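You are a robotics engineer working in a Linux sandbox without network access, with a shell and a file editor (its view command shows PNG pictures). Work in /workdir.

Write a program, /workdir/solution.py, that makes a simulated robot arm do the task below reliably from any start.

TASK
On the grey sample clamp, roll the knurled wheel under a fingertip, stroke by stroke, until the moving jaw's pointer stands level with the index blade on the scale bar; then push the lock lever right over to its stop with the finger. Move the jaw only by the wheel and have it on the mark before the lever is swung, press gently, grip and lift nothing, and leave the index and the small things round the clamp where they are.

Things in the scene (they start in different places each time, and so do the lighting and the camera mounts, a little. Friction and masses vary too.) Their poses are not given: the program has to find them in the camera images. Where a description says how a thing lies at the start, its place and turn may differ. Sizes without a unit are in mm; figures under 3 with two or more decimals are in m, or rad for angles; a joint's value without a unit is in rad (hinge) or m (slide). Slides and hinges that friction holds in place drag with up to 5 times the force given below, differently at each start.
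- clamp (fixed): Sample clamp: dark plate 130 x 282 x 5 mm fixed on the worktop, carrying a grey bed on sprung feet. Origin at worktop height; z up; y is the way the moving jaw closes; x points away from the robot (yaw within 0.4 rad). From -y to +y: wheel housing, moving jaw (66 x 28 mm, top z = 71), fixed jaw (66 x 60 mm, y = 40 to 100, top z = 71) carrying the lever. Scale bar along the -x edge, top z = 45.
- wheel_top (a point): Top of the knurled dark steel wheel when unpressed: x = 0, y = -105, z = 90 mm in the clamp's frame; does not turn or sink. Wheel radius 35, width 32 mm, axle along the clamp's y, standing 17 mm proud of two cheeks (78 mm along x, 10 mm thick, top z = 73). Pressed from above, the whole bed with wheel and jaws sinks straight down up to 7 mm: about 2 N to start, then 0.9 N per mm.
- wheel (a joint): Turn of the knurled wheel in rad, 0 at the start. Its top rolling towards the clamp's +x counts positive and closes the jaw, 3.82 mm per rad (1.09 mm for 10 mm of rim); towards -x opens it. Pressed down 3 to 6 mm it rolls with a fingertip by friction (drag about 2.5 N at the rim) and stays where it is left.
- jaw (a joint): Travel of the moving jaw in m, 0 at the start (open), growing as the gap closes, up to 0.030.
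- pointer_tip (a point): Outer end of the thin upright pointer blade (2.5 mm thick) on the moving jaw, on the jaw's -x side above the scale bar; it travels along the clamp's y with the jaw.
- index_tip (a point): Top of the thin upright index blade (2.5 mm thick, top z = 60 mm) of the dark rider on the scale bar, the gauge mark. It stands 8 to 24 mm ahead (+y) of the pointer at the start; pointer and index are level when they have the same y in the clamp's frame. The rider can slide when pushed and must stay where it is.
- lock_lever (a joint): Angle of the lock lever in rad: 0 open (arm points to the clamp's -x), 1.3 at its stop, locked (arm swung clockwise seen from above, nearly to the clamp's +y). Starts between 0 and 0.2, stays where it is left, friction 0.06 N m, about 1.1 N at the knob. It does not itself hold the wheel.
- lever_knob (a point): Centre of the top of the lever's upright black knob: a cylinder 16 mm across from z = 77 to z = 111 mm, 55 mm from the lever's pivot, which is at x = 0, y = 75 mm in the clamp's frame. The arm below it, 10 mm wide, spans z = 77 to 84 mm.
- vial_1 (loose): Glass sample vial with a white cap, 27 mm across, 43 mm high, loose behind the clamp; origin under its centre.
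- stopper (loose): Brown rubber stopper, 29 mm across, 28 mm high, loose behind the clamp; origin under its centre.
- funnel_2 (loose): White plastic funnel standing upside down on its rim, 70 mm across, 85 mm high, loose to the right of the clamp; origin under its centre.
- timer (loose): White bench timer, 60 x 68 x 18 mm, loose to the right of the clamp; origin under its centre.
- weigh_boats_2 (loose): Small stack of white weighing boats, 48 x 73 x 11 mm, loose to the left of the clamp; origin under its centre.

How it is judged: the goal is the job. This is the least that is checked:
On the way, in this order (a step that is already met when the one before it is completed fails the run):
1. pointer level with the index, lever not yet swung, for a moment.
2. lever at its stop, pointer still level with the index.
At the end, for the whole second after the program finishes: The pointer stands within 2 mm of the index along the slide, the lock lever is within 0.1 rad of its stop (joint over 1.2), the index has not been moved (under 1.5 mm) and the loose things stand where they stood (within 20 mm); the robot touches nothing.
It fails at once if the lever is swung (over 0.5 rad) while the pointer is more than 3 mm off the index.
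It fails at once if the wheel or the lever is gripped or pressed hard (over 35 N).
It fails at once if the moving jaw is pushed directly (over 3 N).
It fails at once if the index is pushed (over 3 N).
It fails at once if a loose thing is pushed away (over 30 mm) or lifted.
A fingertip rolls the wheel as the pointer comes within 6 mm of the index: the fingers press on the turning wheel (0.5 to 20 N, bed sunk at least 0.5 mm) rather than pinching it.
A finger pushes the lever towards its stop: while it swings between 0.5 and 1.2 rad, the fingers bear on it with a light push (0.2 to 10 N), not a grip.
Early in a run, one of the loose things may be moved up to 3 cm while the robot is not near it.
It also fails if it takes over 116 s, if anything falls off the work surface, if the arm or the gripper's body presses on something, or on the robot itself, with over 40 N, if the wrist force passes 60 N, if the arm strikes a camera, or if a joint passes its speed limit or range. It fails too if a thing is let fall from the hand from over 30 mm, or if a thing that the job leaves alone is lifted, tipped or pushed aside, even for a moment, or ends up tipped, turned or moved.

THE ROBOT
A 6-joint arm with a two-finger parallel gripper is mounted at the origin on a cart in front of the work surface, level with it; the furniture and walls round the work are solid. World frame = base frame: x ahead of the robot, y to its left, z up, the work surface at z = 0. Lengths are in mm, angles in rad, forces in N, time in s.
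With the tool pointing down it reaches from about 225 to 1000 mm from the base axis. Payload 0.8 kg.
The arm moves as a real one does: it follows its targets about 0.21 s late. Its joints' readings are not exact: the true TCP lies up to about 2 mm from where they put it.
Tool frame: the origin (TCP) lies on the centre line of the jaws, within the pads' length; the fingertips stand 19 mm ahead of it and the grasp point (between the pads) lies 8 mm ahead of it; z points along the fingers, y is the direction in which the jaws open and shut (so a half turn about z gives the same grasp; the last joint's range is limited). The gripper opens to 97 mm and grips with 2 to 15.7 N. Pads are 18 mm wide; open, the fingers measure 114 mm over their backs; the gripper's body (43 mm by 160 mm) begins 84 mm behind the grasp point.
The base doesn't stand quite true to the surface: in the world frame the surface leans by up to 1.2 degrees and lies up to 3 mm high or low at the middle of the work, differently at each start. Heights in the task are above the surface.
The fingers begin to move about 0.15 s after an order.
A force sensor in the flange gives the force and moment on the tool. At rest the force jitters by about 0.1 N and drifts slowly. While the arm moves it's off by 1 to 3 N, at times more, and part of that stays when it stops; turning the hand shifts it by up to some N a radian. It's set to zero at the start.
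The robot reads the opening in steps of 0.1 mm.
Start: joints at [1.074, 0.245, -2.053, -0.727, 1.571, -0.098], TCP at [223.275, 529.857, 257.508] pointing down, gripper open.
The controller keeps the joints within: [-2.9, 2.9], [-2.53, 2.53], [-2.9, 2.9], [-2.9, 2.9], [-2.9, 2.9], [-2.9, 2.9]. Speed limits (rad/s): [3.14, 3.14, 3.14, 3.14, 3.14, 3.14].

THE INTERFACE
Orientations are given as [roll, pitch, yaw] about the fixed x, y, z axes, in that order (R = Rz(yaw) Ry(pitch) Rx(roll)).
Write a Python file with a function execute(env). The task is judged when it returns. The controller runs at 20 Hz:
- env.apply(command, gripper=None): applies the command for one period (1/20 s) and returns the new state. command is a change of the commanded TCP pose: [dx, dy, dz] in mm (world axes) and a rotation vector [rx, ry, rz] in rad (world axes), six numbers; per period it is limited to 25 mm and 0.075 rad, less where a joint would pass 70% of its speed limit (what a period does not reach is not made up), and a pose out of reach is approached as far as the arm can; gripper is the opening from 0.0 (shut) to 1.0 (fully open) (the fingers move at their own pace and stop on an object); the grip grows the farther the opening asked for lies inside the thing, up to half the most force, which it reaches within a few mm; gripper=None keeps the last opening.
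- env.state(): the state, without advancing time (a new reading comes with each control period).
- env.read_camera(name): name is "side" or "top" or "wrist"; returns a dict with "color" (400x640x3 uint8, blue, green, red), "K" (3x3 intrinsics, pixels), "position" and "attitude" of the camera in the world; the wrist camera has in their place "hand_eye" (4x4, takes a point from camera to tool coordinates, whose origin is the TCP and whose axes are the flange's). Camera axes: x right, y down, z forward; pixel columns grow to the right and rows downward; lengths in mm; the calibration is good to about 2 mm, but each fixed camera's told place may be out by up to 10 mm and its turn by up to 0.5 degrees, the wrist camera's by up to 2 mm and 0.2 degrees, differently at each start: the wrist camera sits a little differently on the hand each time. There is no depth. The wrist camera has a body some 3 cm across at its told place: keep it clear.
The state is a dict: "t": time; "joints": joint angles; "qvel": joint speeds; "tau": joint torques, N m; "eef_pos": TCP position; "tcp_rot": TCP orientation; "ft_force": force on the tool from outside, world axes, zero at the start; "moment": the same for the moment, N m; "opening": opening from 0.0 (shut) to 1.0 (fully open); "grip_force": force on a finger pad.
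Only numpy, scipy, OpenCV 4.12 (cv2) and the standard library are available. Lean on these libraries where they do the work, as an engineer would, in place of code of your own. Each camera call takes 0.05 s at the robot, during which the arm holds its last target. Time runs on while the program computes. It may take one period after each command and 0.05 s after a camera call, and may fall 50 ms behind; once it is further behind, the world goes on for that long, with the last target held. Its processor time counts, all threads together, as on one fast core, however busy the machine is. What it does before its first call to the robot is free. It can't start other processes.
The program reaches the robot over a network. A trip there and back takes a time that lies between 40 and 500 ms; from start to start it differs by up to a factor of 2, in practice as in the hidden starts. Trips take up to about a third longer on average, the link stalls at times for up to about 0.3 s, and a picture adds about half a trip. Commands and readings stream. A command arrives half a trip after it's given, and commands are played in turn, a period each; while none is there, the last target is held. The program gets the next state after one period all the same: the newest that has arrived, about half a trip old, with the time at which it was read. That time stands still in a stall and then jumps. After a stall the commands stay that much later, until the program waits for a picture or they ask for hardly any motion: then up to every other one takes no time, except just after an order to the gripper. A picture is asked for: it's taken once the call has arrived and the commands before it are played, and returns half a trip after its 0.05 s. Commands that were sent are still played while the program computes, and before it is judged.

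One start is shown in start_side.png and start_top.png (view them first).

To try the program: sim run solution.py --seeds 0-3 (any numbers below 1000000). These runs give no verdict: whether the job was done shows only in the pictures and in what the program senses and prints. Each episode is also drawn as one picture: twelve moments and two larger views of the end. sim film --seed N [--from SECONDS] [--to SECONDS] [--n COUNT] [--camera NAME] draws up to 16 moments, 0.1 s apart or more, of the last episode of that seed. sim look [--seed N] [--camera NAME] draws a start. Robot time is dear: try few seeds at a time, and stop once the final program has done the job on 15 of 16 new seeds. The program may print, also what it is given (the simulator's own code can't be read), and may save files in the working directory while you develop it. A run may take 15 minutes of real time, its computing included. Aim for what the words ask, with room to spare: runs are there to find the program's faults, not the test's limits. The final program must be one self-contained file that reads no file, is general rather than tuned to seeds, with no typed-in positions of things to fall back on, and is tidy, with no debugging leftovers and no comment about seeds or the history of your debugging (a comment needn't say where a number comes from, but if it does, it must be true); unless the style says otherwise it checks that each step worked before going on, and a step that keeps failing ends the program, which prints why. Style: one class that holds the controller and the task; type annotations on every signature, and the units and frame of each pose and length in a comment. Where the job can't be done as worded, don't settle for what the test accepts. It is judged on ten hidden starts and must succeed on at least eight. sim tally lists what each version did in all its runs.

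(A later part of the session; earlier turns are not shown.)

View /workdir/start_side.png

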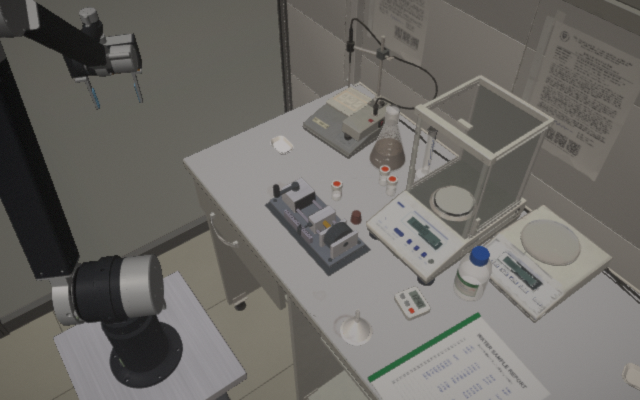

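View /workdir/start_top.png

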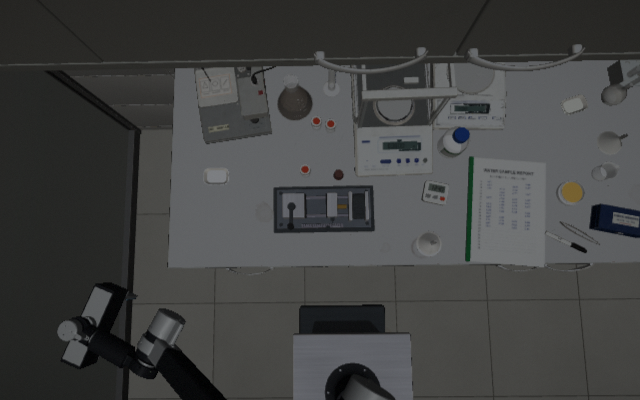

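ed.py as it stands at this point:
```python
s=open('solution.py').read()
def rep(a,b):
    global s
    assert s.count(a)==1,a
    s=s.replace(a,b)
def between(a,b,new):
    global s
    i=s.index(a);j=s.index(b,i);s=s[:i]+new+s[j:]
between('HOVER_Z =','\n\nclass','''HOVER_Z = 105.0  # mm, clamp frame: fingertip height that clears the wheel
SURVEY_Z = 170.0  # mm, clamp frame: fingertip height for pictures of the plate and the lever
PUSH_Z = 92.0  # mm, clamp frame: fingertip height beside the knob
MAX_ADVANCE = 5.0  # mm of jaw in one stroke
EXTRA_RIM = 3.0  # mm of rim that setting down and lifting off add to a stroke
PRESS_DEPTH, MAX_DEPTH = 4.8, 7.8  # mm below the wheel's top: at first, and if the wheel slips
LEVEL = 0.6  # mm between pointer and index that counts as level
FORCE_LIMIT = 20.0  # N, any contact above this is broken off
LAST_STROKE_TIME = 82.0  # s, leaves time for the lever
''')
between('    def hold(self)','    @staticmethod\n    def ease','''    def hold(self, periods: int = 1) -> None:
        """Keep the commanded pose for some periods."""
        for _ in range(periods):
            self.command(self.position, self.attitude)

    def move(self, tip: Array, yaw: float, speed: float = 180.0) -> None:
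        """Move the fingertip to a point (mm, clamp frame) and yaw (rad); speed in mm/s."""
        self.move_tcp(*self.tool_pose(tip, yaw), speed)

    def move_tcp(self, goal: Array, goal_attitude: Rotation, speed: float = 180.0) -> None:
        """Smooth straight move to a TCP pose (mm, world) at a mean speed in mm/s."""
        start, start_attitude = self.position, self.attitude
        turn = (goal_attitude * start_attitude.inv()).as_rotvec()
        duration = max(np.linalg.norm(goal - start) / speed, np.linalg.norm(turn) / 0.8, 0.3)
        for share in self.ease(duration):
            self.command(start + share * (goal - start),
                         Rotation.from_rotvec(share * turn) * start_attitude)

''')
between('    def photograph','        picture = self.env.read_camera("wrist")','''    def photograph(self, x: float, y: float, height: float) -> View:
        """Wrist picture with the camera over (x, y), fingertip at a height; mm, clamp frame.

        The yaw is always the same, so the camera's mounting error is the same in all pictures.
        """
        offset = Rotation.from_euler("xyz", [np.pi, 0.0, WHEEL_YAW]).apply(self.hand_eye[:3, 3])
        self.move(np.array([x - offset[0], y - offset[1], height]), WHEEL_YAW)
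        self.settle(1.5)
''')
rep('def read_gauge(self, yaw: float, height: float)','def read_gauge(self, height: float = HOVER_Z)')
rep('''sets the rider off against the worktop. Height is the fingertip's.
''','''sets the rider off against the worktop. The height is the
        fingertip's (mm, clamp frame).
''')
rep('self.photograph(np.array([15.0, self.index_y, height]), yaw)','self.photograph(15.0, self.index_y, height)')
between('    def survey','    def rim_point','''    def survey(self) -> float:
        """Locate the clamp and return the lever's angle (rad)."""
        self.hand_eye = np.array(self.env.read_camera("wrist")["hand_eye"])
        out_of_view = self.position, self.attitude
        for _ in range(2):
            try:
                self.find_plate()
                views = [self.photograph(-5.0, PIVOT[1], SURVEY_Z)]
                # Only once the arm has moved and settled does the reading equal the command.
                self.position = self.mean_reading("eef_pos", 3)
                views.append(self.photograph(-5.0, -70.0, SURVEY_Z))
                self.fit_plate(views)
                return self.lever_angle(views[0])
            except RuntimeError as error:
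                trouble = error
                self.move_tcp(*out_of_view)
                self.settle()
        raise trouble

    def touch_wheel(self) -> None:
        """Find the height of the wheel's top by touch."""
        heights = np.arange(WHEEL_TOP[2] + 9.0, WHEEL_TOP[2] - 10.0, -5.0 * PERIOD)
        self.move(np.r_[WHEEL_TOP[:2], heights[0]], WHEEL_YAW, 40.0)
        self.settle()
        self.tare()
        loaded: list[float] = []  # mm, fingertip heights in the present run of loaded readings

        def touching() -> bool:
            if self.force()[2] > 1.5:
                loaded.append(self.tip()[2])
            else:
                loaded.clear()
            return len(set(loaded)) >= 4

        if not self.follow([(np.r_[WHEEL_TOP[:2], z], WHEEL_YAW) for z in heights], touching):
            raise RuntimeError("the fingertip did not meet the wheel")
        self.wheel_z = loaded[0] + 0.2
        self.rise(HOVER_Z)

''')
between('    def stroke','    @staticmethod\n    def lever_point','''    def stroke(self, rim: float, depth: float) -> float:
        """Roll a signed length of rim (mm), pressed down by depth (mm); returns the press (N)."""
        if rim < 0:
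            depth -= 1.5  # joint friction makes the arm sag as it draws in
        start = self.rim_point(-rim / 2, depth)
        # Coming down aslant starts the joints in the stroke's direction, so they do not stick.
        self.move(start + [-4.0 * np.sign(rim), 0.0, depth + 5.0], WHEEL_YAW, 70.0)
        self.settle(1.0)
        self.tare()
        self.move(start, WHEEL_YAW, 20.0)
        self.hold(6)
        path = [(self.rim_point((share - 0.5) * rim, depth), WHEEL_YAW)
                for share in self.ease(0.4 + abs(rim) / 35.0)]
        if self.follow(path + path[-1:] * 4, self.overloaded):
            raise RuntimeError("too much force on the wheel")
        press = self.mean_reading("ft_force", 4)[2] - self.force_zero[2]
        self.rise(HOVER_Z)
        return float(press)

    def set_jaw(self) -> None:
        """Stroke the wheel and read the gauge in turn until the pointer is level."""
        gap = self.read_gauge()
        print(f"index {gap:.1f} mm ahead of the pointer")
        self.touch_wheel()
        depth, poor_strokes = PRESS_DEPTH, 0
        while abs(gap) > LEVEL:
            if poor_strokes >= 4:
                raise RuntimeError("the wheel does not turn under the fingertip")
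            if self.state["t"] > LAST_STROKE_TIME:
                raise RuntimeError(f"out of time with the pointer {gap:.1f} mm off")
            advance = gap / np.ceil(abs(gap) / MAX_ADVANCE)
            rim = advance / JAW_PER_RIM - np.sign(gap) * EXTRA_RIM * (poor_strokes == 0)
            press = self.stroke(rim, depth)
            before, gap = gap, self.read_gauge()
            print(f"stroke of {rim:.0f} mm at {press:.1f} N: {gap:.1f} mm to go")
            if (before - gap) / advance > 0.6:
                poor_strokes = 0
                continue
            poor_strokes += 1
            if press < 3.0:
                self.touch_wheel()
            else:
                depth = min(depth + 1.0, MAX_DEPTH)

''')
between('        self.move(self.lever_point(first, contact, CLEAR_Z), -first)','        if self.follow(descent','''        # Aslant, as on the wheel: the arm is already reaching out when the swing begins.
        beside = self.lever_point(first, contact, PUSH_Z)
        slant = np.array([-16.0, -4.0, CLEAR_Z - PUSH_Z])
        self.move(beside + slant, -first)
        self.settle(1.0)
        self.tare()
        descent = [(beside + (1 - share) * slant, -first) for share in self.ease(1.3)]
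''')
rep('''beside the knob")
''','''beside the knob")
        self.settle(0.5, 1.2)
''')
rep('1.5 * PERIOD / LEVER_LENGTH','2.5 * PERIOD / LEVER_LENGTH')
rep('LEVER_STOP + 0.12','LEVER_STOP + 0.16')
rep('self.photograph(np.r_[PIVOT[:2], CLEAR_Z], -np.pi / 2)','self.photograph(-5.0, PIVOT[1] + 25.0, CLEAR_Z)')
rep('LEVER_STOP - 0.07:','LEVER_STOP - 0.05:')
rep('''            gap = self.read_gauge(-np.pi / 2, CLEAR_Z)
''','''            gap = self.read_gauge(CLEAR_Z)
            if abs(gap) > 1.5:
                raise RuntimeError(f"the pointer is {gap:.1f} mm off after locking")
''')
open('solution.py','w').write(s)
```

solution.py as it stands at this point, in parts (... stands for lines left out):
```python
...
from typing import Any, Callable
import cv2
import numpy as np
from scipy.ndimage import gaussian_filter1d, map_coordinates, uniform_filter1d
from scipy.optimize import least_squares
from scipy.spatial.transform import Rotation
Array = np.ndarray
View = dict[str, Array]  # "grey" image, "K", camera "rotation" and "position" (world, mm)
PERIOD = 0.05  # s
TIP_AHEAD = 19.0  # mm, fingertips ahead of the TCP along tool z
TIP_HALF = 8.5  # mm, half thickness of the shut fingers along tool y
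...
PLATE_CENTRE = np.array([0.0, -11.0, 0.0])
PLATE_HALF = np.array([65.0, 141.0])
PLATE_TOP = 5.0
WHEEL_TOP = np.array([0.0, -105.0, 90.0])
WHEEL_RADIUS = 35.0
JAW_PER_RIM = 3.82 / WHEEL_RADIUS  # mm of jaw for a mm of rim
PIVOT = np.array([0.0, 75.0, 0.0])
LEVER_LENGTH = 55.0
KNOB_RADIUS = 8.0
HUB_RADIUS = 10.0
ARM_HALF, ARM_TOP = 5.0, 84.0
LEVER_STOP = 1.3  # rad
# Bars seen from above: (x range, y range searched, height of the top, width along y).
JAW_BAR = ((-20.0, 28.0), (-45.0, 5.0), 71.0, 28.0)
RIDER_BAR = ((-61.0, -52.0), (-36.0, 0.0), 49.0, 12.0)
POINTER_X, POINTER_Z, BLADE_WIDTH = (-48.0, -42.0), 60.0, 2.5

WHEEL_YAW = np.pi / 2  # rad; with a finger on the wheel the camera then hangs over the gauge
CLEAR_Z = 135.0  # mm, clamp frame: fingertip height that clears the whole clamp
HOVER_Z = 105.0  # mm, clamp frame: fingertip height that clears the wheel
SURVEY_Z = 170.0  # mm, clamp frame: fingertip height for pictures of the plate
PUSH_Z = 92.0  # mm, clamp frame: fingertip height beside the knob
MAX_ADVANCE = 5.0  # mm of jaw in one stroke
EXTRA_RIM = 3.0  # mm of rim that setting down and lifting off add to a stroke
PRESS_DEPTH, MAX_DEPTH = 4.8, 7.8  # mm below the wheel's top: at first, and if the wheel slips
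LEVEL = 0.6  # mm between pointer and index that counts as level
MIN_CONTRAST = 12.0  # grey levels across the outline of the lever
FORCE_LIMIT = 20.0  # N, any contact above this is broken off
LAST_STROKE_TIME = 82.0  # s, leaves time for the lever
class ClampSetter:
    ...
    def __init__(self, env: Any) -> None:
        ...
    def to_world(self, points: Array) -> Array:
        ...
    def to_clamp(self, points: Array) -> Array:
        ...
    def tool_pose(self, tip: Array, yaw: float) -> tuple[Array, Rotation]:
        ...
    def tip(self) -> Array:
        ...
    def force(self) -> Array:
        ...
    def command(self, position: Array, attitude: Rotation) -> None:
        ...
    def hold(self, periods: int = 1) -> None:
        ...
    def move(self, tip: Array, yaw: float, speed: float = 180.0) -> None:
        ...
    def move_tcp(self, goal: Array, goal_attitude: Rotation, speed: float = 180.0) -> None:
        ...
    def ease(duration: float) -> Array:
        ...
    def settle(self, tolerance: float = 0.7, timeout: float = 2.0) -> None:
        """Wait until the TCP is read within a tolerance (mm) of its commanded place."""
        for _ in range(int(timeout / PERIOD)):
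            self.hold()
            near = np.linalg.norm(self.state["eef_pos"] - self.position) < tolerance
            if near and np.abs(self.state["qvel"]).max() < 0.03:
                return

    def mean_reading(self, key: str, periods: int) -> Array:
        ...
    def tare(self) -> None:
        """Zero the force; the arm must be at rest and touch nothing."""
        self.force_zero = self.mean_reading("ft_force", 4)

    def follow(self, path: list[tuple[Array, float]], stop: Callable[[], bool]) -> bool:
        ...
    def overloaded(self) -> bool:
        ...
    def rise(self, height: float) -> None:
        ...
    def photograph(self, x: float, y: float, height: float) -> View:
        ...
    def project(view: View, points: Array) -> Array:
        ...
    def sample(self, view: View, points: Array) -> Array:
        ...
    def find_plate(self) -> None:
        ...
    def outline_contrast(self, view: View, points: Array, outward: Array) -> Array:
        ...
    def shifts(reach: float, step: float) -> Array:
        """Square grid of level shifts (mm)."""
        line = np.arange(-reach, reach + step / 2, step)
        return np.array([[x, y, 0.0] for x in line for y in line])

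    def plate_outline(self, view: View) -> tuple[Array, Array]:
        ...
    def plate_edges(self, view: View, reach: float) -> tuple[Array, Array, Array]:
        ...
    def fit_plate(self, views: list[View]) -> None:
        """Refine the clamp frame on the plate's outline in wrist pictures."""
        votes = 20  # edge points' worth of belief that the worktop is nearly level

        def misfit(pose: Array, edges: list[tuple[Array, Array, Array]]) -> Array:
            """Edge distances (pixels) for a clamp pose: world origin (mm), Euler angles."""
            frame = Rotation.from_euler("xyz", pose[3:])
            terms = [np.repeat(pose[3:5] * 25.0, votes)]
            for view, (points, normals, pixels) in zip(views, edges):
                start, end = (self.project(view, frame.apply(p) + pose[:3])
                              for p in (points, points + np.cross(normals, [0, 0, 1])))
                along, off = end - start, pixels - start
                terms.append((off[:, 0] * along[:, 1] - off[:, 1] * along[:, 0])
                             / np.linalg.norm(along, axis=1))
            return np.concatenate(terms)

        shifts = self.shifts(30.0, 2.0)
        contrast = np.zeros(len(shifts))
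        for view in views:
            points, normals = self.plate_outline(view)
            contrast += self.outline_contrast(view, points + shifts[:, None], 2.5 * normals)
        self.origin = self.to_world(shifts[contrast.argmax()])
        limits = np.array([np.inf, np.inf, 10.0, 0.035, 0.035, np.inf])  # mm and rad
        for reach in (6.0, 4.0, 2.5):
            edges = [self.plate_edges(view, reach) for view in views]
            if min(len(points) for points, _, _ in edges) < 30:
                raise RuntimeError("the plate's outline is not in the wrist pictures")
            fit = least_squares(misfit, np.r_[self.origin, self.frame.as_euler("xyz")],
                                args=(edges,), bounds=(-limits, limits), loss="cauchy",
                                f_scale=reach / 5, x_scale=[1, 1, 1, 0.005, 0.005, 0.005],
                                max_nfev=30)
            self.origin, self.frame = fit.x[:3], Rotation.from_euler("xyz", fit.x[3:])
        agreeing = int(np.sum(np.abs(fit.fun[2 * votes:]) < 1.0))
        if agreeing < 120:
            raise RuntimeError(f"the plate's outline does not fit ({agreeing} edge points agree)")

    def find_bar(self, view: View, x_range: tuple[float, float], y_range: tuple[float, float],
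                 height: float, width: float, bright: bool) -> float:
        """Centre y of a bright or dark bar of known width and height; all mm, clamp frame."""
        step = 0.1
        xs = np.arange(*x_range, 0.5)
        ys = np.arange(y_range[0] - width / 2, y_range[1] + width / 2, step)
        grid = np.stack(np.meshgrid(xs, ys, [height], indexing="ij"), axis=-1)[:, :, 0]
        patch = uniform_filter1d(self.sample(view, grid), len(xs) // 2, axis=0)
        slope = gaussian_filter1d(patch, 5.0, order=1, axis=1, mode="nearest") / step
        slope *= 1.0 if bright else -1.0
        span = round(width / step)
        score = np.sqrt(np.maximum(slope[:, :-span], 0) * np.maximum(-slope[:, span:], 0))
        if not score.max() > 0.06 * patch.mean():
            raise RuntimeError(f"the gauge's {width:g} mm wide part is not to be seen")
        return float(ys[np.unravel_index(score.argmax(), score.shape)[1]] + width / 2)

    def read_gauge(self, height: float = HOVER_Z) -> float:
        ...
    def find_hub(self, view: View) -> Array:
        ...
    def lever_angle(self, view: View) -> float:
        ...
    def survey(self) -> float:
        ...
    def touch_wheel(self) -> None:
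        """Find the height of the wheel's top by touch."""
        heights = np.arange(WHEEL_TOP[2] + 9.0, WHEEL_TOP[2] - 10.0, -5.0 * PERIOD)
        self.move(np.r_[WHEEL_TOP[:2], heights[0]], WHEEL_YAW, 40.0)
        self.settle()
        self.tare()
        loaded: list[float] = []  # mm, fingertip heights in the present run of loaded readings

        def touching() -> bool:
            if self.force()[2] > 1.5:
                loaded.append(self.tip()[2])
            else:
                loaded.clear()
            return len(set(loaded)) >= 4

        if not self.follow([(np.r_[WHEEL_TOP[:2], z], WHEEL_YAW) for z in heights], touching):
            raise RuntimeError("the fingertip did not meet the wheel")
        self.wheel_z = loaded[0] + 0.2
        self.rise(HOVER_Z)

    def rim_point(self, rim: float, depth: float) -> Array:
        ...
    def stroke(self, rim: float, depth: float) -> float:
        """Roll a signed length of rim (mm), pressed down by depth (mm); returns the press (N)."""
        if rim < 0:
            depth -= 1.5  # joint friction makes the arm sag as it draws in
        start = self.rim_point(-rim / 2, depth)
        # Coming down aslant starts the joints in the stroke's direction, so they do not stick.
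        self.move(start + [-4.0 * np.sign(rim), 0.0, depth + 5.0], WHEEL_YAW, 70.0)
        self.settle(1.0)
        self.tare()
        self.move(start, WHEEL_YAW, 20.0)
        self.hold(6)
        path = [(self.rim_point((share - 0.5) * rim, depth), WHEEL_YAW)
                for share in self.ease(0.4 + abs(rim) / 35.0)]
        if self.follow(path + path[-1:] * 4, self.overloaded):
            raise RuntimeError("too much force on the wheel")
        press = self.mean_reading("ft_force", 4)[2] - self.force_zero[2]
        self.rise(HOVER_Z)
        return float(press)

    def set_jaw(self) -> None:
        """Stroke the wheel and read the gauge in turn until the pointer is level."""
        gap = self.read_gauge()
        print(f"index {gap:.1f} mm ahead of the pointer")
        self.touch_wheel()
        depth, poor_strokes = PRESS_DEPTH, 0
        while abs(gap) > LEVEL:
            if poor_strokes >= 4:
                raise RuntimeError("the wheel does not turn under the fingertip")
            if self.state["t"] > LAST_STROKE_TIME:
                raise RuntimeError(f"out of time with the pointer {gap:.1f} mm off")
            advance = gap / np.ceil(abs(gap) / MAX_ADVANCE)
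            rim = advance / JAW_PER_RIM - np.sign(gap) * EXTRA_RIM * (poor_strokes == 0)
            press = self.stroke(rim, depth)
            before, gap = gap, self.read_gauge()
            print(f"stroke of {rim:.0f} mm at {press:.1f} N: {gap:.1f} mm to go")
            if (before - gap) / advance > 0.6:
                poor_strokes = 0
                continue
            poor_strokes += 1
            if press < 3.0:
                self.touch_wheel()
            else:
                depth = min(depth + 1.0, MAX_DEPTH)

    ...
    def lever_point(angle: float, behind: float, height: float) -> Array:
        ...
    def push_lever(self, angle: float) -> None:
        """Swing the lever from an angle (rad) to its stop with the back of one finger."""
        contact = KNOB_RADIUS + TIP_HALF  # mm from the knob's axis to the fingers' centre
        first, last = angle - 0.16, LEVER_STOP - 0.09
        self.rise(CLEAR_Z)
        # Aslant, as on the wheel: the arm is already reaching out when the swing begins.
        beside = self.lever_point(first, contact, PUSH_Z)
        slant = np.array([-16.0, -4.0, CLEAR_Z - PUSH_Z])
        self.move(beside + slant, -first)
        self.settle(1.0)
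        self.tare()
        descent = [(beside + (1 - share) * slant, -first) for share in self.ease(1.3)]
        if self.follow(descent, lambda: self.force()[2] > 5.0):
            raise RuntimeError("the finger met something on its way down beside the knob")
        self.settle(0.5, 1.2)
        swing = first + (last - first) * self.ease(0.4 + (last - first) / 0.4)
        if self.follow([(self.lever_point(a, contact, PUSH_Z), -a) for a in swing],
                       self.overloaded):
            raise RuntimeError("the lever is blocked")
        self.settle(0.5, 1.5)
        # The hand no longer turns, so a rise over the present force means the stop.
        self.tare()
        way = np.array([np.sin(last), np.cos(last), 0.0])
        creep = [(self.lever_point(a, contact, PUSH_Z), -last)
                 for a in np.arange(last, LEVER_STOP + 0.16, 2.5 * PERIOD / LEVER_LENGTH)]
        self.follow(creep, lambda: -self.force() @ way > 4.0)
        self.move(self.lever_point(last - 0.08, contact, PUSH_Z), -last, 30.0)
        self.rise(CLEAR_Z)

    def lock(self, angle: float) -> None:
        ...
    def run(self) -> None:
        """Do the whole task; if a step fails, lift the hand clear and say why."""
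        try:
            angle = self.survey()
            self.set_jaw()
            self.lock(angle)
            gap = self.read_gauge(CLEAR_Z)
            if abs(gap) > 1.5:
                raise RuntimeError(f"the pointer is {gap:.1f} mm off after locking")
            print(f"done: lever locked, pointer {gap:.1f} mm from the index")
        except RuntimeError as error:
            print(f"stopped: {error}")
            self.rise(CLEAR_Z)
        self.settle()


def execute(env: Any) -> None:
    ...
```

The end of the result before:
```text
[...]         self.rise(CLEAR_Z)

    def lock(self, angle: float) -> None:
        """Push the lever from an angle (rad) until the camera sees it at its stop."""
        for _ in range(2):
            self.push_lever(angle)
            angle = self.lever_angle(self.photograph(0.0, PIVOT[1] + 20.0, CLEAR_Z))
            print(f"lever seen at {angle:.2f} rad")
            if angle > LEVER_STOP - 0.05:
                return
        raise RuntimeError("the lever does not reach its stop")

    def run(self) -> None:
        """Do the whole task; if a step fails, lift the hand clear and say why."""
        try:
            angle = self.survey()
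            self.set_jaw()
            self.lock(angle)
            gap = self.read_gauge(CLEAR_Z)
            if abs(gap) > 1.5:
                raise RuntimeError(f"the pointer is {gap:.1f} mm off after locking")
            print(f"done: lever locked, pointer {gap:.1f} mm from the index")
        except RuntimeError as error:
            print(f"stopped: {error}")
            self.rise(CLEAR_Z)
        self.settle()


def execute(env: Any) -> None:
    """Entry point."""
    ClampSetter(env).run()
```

```bash
cd /workdir; cat > ed4.py <<'E'
exec(open('ed.py').read().split("between('HOVER_Z")[0])
rep('HOVER_Z = 105.0','HOVER_Z = 107.0')
rep('WHEEL_TOP[2] + 9.0, WHEEL_TOP[2] - 10.0','WHEEL_TOP[2] + 11.0, WHEEL_TOP[2] - 12.0')
rep('"""Zero the force; the arm must be at rest and touch nothing."""','"""Take the present force as zero; the arm must be at rest."""')
rep('''            return len(set(loaded)) >= 4
''','''            return len(set(loaded)) >= 4  # a stalled link repeats one reading
''')
rep('''        def touching() -> bool:
''','''        def touching() -> bool:
            """Whether the fingertip has been loaded for several readings in a row."""
''')
rep('''            rim = advance / JAW_PER_RIM - np.sign(gap) * EXTRA_RIM * (poor_strokes == 0)
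''','''            rim = advance / JAW_PER_RIM
            if not poor_strokes:
                rim -= np.sign(rim) * EXTRA_RIM
''')
rep('''        first, last = angle - 0.16, LEVER_STOP - 0.09
''','''        first, last = angle - 0.16, LEVER_STOP - 0.09  # rad: clear of the knob, short of the stop
''')
rep('''        slant = np.array([-16.0, -4.0, CLEAR_Z - PUSH_Z])
''','''        slant = np.array([-16.0, -4.0, CLEAR_Z - PUSH_Z])  # mm, clamp axes
''')
rep('''        start = self.rim_point(-rim / 2, depth)
''','''        start = self.rim_point(-rim / 2, depth)  # mm, clamp frame
''')
rep('''        heights = np.arange(WHEEL_TOP[2]''','''        # Fingertip heights (mm, clamp frame) for a descent at 5 mm/s.
        heights = np.arange(WHEEL_TOP[2]''')
rep('''        step = 0.1
''','''        step = 0.1  # mm
''')
rep('''        limits = np.array([np.inf, np.inf, 10.0, 0.035, 0.035, np.inf])  # mm and rad
        for reach in (6.0, 4.0, 2.5):''','''        limits = np.array([np.inf, np.inf, 10.0, 0.035, 0.035, np.inf])  # mm and rad, world
        for reach in (6.0, 4.0, 2.5):  # mm''')
rep('''            if press < 3.0:
''','''            if press < 3.0:  # N: the fingertip hardly met the wheel
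''')
rep('"""Square grid of level shifts (mm)."""','"""Square grid of shifts along the clamp\'s x and y; all in mm."""')
rep('"""Wait until the TCP is read within a tolerance (mm) of its commanded place."""','"""Wait, at most timeout (s), for the TCP to rest within tolerance (mm) of its target."""')
rep('''            print(f"done: lever locked, pointer {gap:.1f} mm''','''            print(f"done: lever locked, pointer {abs(gap):.1f} mm''')
open('solution.py','w').write(s)
E
python3 ed4.py; awk 'length>100' solution.py; cat solution.py devtail.py > dev.py; cat >> dev.py <<'E'
_t=Dev.touch_wheel;_g=Dev.read_gauge;_s={'n':0,'bias':1.8}
def tw(s):
    _t(s);_s['n']+=1
    if _s['n']==1: s.wheel_z+=4.5
def rg(s,*a):
    g=_g(s,*a)
    if g+_s['bias']<=LEVEL: _s['bias']=0
    return g+_s['bias']
Dev.touch_wheel=tw;Dev.read_gauge=rg
E
sim run dev.py --seeds 6
```

```text
seed 6: ran (82.07 s, 0.24 s of it while the program computed)
  peaks (forces smoothed over 0.04 s; joint_speed as a share of its limit): {'wrist_N': 9.23, 'joint_speed': 0.47}
  printed:
    fit [503.4 106.7   1.3] [ 2.  -0.2  1.3] [ 0.03  0.28 -7.18]
    index 25.5 mm ahead of the pointer
    stroke of 36 mm at 1.9 N: 25.2 mm to go
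    stroke of 38 mm at 6.4 N: 20.9 mm to go
    stroke of 35 mm at 6.7 N: 16.6 mm to go
    stroke of 35 mm at 6.5 N: 12.5 mm to go
    stroke of 35 mm at 7.0 N: 8.2 mm to go
    stroke of 35 mm at 6.2 N: 3.9 mm to go
    stroke of 33 mm at 7.2 N: -1.4 mm to go
    stroke of -10 mm at 7.2 N: -0.0 mm to go
    lever seen at 1.29 rad
    done: lever locked, pointer 0.2 mm from the index
    d/r_504_107.pkl wheel_z 91.54 bars [-9.6, -33.3, -33.3, -9.7, -33.1, -33.1, -9.6, -28.5, -28.7, -9.6, -24.3, -24.4, -9.6, -20.0, -20.3, -9.6, -15.9, -16.0, -9.5, -11.9, -11.6, -9.7, -7.9, -8.3, -9.6, -9.6, -9.6, -10.2, -10.2, -10.4] lever0 [0.135]
seed 6 drawn, picture: /workdir/pics/film_10_6.png
1 run
```

```bash
cd /workdir; sim run solution.py --seeds 101-105
```

```text
seed 101: ran (51.38 s, 0.58 s of it while the program computed)
  peaks (forces smoothed over 0.04 s; joint_speed as a share of its limit): {'wrist_N': 10.83, 'joint_speed': 0.46}
  printed:
    index 12.5 mm ahead of the pointer
    stroke of 35 mm at 5.5 N: 8.5 mm to go
    stroke of 36 mm at 6.8 N: 4.4 mm to go
    stroke of 37 mm at 6.0 N: -0.2 mm to go
    lever seen at 1.29 rad
    done: lever locked, pointer 0.3 mm from the index
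seed 102: ran (62.18 s, 1.58 s of it while the program computed)
  peaks (forces smoothed over 0.04 s; joint_speed as a share of its limit): {'wrist_N': 11.08, 'joint_speed': 0.48}
  printed:
    index 19.0 mm ahead of the pointer
    stroke of 41 mm at 6.0 N: 14.2 mm to go
    stroke of 40 mm at 5.9 N: 9.4 mm to go
    stroke of 40 mm at 6.3 N: 4.5 mm to go
    stroke of 38 mm at 6.3 N: -0.0 mm to go
    lever seen at 1.30 rad
    done: lever locked, pointer 0.1 mm from the index
seed 103: ran (65.08 s, 0.31 s of it while the program computed)
  peaks (forces smoothed over 0.04 s; joint_speed as a share of its limit): {'wrist_N': 11.73, 'joint_speed': 0.46}
  printed:
    index 21.6 mm ahead of the pointer
    stroke of 37 mm at 6.6 N: 17.5 mm to go
    stroke of 37 mm at 6.9 N: 13.2 mm to go
    stroke of 37 mm at 6.9 N: 8.7 mm to go
    stroke of 37 mm at 7.0 N: 4.5 mm to go
    stroke of 38 mm at 6.3 N: -0.1 mm to go
    lever seen at 1.30 rad
    done: lever locked, pointer 0.1 mm from the index
seed 104: ran (53.47 s, 0.31 s of it while the program computed)
  peaks (forces smoothed over 0.04 s; joint_speed as a share of its limit): {'wrist_N': 12.7, 'joint_speed': 0.47}
  printed:
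    index 14.0 mm ahead of the pointer
    stroke of 40 mm at 6.2 N: 9.4 mm to go
    stroke of 40 mm at 6.7 N: 4.6 mm to go
    stroke of 39 mm at 6.1 N: -0.0 mm to go
    lever seen at 1.29 rad
    done: lever locked, pointer 0.1 mm from the index
seed 105: ran (58.99 s, 0.12 s of it while the program computed)
  peaks (forces smoothed over 0.04 s; joint_speed as a share of its limit): {'wrist_N': 10.29, 'joint_speed': 0.48}
  printed:
    index 18.6 mm ahead of the pointer
    stroke of 40 mm at 6.3 N: 14.3 mm to go
    stroke of 41 mm at 6.7 N: 9.5 mm to go
    stroke of 41 mm at 6.5 N: 4.5 mm to go
    stroke of 38 mm at 6.4 N: 0.1 mm to go
    lever seen at 1.29 rad
    done: lever locked, pointer 0.0 mm from the index
seed 101 drawn, picture: /workdir/pics/film_15_101.png
seed 102 drawn, picture: /workdir/pics/film_15_102.png
seed 103 drawn, picture: /workdir/pics/film_15_103.png
seed 104 drawn, picture: /workdir/pics/film_15_104.png
seed 105 drawn, picture: /workdir/pics/film_15_105.png
5 run
```

View /workdir/pics/film_15_104.png

```bash
cd /workdir; sim run solution.py --seeds 106-111 | grep -v drawn
```

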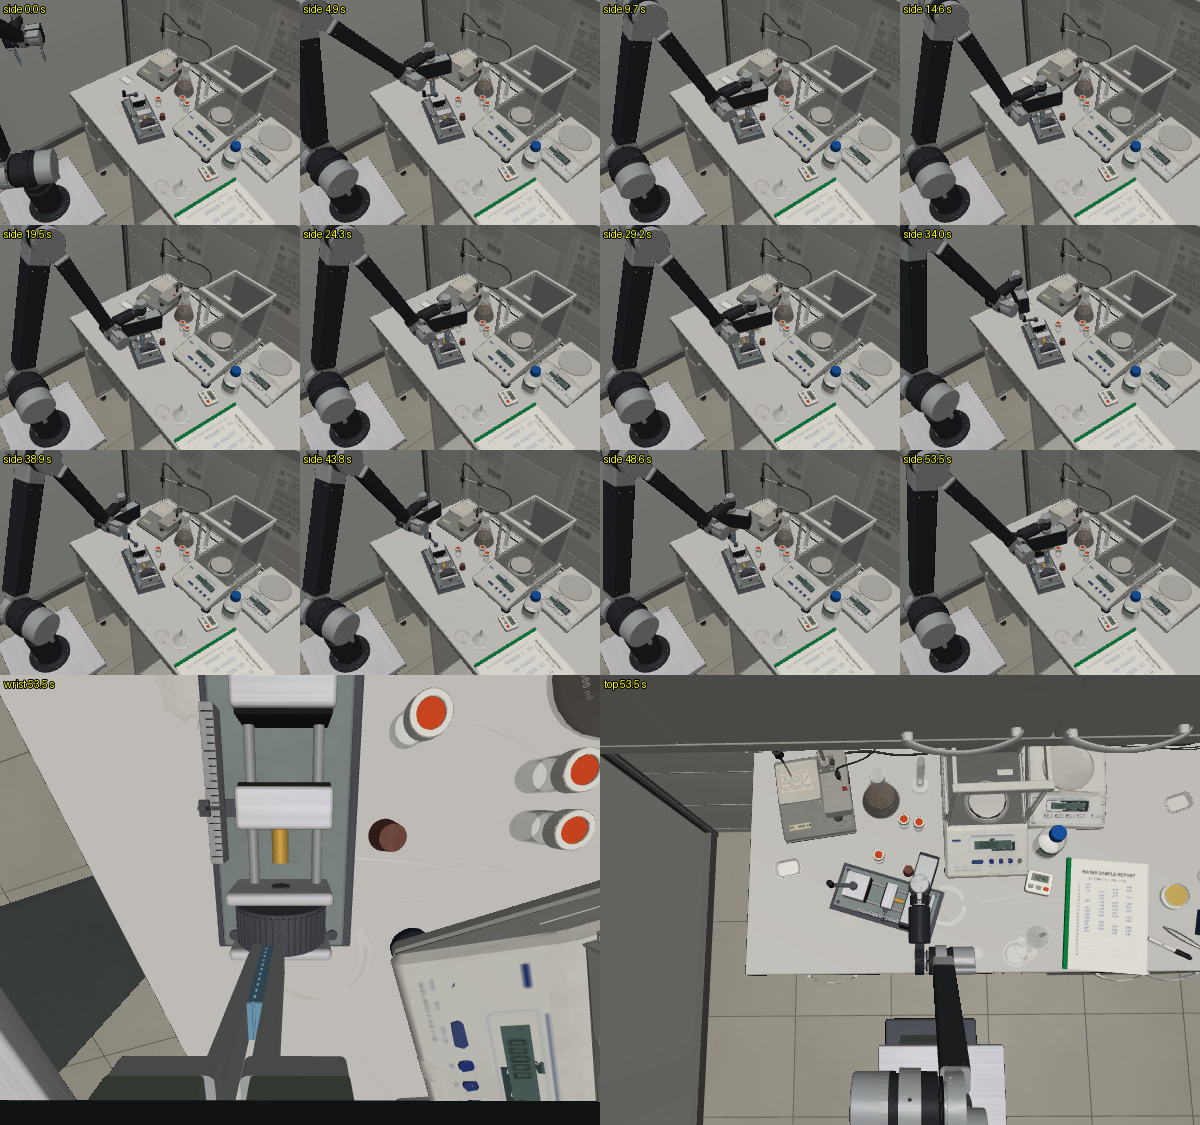

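```text
seed 106: ran (66.99 s, 0.47 s of it while the program computed)
  peaks (forces smoothed over 0.04 s; joint_speed as a share of its limit): {'wrist_N': 10.28, 'joint_speed': 0.48}
  printed:
    index 23.6 mm ahead of the pointer
    stroke of 40 mm at 6.5 N: 18.9 mm to go
    stroke of 40 mm at 6.0 N: 14.1 mm to go
    stroke of 40 mm at 5.8 N: 9.2 mm to go
    stroke of 39 mm at 5.8 N: 4.4 mm to go
    stroke of 37 mm at 6.4 N: -0.0 mm to go
    lever seen at 1.31 rad
    done: lever locked, pointer 0.1 mm from the index
seed 107: ran (60.98 s, 0.68 s of it while the program computed)
  peaks (forces smoothed over 0.04 s; joint_speed as a share of its limit): {'wrist_N': 10.59, 'joint_speed': 0.46}
  printed:
    index 15.7 mm ahead of the pointer
    stroke of 33 mm at 6.4 N: 12.1 mm to go
    stroke of 34 mm at 7.1 N: 8.2 mm to go
    stroke of 35 mm at 7.9 N: 3.9 mm to go
    stroke of 33 mm at 7.0 N: 0.3 mm to go
    lever seen at 1.30 rad
    done: lever locked, pointer 0.0 mm from the index
seed 108: ran (54.58 s, 0.41 s of it while the program computed)
  peaks (forces smoothed over 0.04 s; joint_speed as a share of its limit): {'wrist_N': 11.33, 'joint_speed': 0.46}
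  printed:
    index 13.4 mm ahead of the pointer
    stroke of 38 mm at 6.6 N: 9.2 mm to go
    stroke of 39 mm at 6.3 N: 4.8 mm to go
    stroke of 41 mm at 6.3 N: -0.2 mm to go
    lever seen at 1.29 rad
    done: lever locked, pointer 0.1 mm from the index
seed 109: ran (60.03 s, 0.19 s of it while the program computed)
  peaks (forces smoothed over 0.04 s; joint_speed as a share of its limit): {'wrist_N': 10.09, 'joint_speed': 0.48}
  printed:
    index 17.3 mm ahead of the pointer
    stroke of 37 mm at 6.4 N: 13.5 mm to go
    stroke of 38 mm at 6.2 N: 9.0 mm to go
    stroke of 38 mm at 6.3 N: 4.4 mm to go
    stroke of 37 mm at 6.3 N: 0.2 mm to go
    lever seen at 1.30 rad
    done: lever locked, pointer 0.1 mm from the index
seed 110: ran (52.94 s, 0.13 s of it while the program computed)
  peaks (forces smoothed over 0.04 s; joint_speed as a share of its limit): {'wrist_N': 9.46, 'joint_speed': 0.47}
  printed:
    index 11.9 mm ahead of the pointer
    stroke of 33 mm at 5.7 N: 8.1 mm to go
    stroke of 34 mm at 6.6 N: 3.9 mm to go
    stroke of 33 mm at 6.5 N: -0.1 mm to go
    lever seen at 1.30 rad
    done: lever locked, pointer 0.0 mm from the index
seed 111: ran (63.96 s)
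  peaks (forces smoothed over 0.04 s; joint_speed as a share of its limit): {'wrist_N': 9.96, 'joint_speed': 0.47}
  printed:
    index 20.3 mm ahead of the pointer
    stroke of 34 mm at 6.1 N: 16.2 mm to go
    stroke of 34 mm at 6.8 N: 12.4 mm to go
    stroke of 35 mm at 7.0 N: 8.3 mm to go
    stroke of 35 mm at 6.4 N: 4.2 mm to go
    stroke of 35 mm at 6.1 N: 0.1 mm to go
    lever seen at 1.30 rad
    done: lever locked, pointer 0.0 mm from the index
6 run
```

```bash
cd /workdir; sim run solution.py --seeds 112-116 | grep -v drawn; sim tally; python3 - <<'E'
import cv2,glob,numpy as np
T=[]
for s in range(101,117):
    im=cv2.imread(glob.glob(f'pics/film_*_{s}.png')[0])
    a=cv2.resize(im[735:875,170:290],(180,210),interpolation=cv2.INTER_CUBIC);b=im[790:1000,750:1090]
    t=np.hstack([a,b]);cv2.putText(t,str(s),(3,18),0,.6,(0,0,255),2);T.append(t)
T+=[T[0]*0]*2
cv2.imwrite('m.png',np.vstack([np.hstack(T[i:i+3]) for i in range(0,18,3)]))
E
```

View /workdir/m.png

```text
seed 112: ran (48.48 s, 0.67 s of it while the program computed)
  peaks (forces smoothed over 0.04 s; joint_speed as a share of its limit): {'wrist_N': 13.88, 'joint_speed': 0.48}
  printed:
    index 9.1 mm ahead of the pointer
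    stroke of 39 mm at 6.6 N: 5.0 mm to go
    stroke of 43 mm at 7.1 N: 0.1 mm to go
    lever seen at 1.30 rad
    done: lever locked, pointer 0.1 mm from the index
seed 113: ran (56.31 s, 0.26 s of it while the program computed)
  peaks (forces smoothed over 0.04 s; joint_speed as a share of its limit): {'wrist_N': 10.53, 'joint_speed': 0.47}
  printed:
    index 15.2 mm ahead of the pointer
    stroke of 32 mm at 7.0 N: 11.9 mm to go
    stroke of 33 mm at 7.1 N: 7.9 mm to go
    stroke of 33 mm at 6.8 N: 4.2 mm to go
    stroke of 35 mm at 7.3 N: 0.2 mm to go
    lever seen at 1.29 rad
    done: lever locked, pointer 0.0 mm from the index
seed 114: ran (59.03 s, 0.54 s of it while the program computed)
  peaks (forces smoothed over 0.04 s; joint_speed as a share of its limit): {'wrist_N': 12.11, 'joint_speed': 0.45}
  printed:
    index 9.7 mm ahead of the pointer
    stroke of 41 mm at 4.8 N: 5.4 mm to go
    stroke of 22 mm at 6.9 N: 2.4 mm to go
    stroke of 19 mm at 7.0 N: 0.7 mm to go
    stroke of 3 mm at 7.6 N: 0.5 mm to go
    lever seen at 1.30 rad
    done: lever locked, pointer 0.5 mm from the index
seed 115: ran (48.33 s, 0.6 s of it while the program computed)
  peaks (forces smoothed over 0.04 s; joint_speed as a share of its limit): {'wrist_N': 10.15, 'joint_speed': 0.47}
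  printed:
    index 8.1 mm ahead of the pointer
    stroke of 34 mm at 6.1 N: 4.2 mm to go
    stroke of 35 mm at 6.8 N: 0.1 mm to go
    lever seen at 1.30 rad
    done: lever locked, pointer 0.1 mm from the index
seed 116: ran (57.16 s, 0.33 s of it while the program computed)
  peaks (forces smoothed over 0.04 s; joint_speed as a share of its limit): {'wrist_N': 12.33, 'joint_speed': 0.47}
  printed:
    index 15.9 mm ahead of the pointer
    stroke of 33 mm at 5.9 N: 12.3 mm to go
    stroke of 35 mm at 6.2 N: 8.2 mm to go
    stroke of 35 mm at 6.5 N: 3.8 mm to go
    stroke of 32 mm at 7.1 N: -0.5 mm to go
    lever seen at 1.30 rad
    done: lever locked, pointer 0.2 mm from the index
5 run
version 1, p0.py: 1 runs, on seeds 0; peak wrist force 0 N, highest fall 0 mm, largest shift of a thing to be left alone 0 mm
version 2, p1.py: 1 runs, on seeds 0; peak wrist force 1 N, highest fall 0 mm, largest shift of a thing to be left alone 0 mm
version 3, dev.py: 1 runs, on seeds 0; peak wrist force 9 N, highest fall 0 mm, largest shift of a thing to be left alone 0 mm
version 4, dev.py: 3 runs, on seeds 1-3; peak wrist force 13 N, highest fall 0 mm, largest shift of a thing to be left alone 0 mm
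version 5, dev.py: 3 runs, on seeds 1,4-5; peak wrist force 12 N, highest fall 0 mm, largest shift of a thing to be left alone 0 mm
version 6, dev.py: 1 runs, on seeds 6; peak wrist force 9 N, highest fall 0 mm, largest shift of a thing to be left alone 0 mm
version 7, solution.py as it stands: 16 runs, on seeds 101-116; peak wrist force 14 N, highest fall 0 mm, largest shift of a thing to be left alone 0 mm
```

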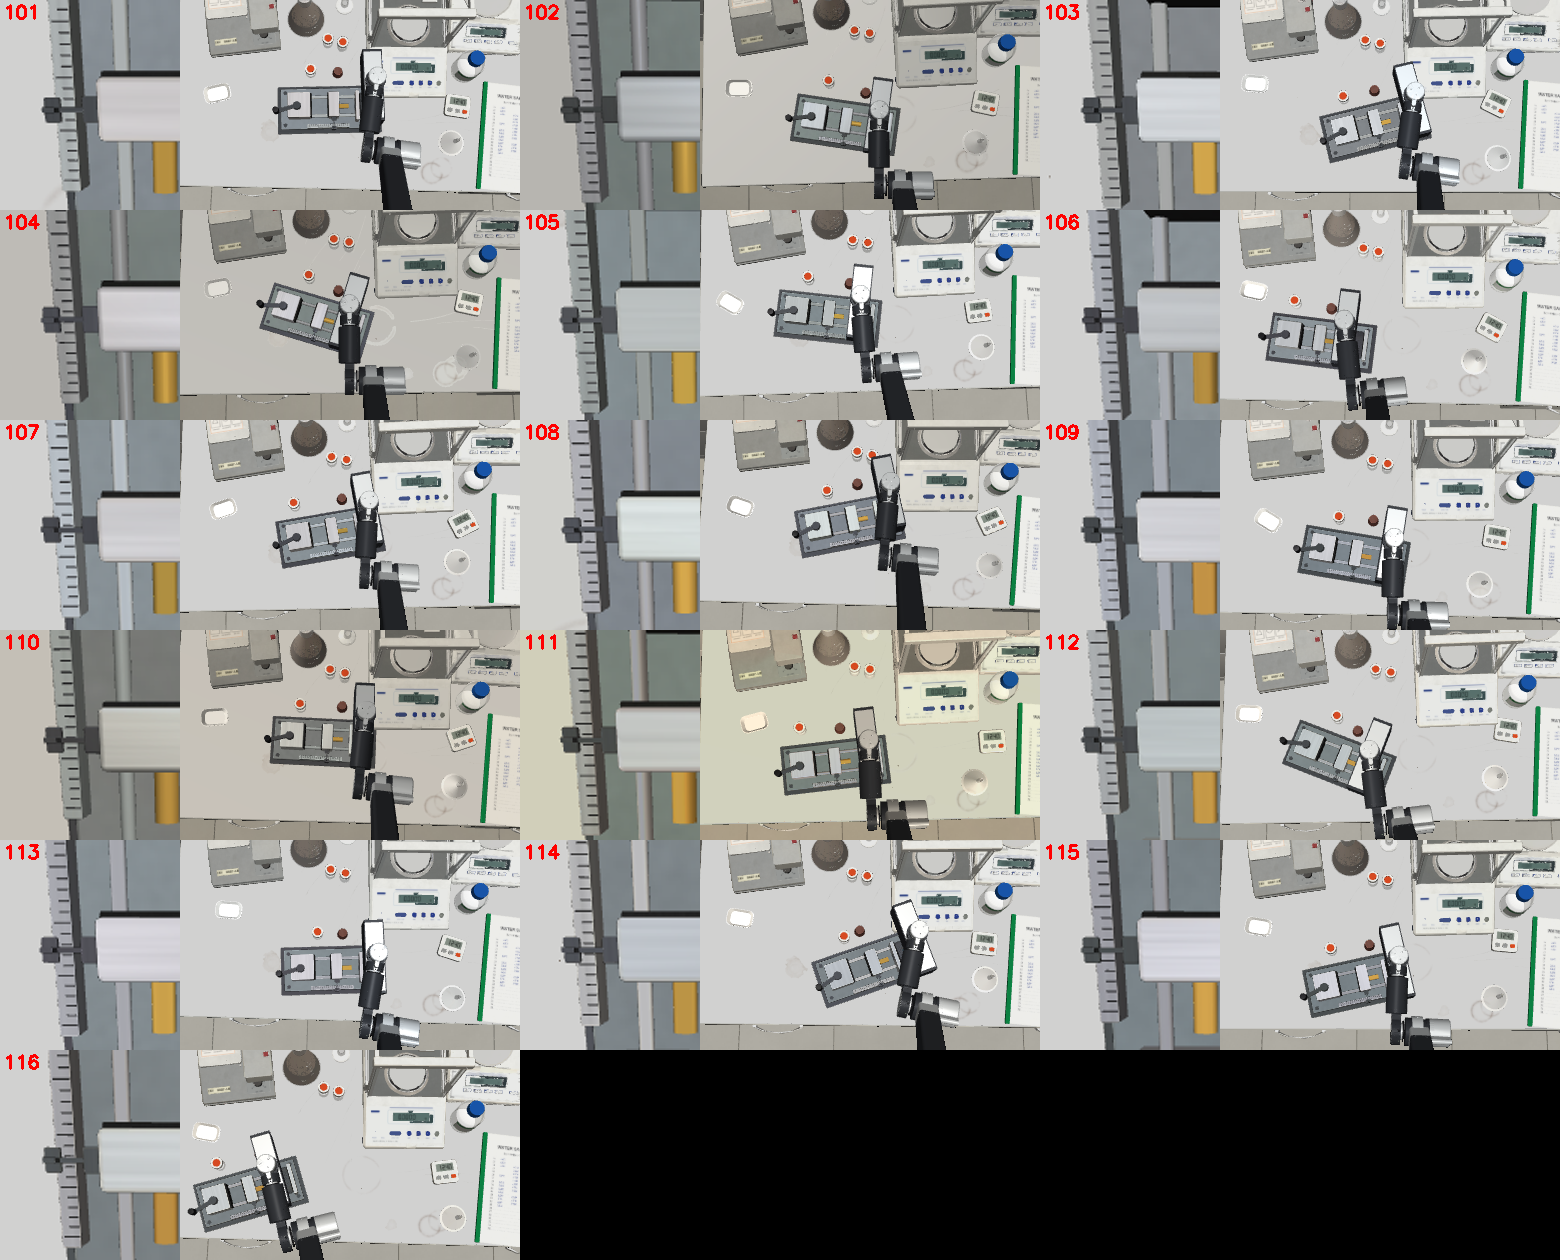

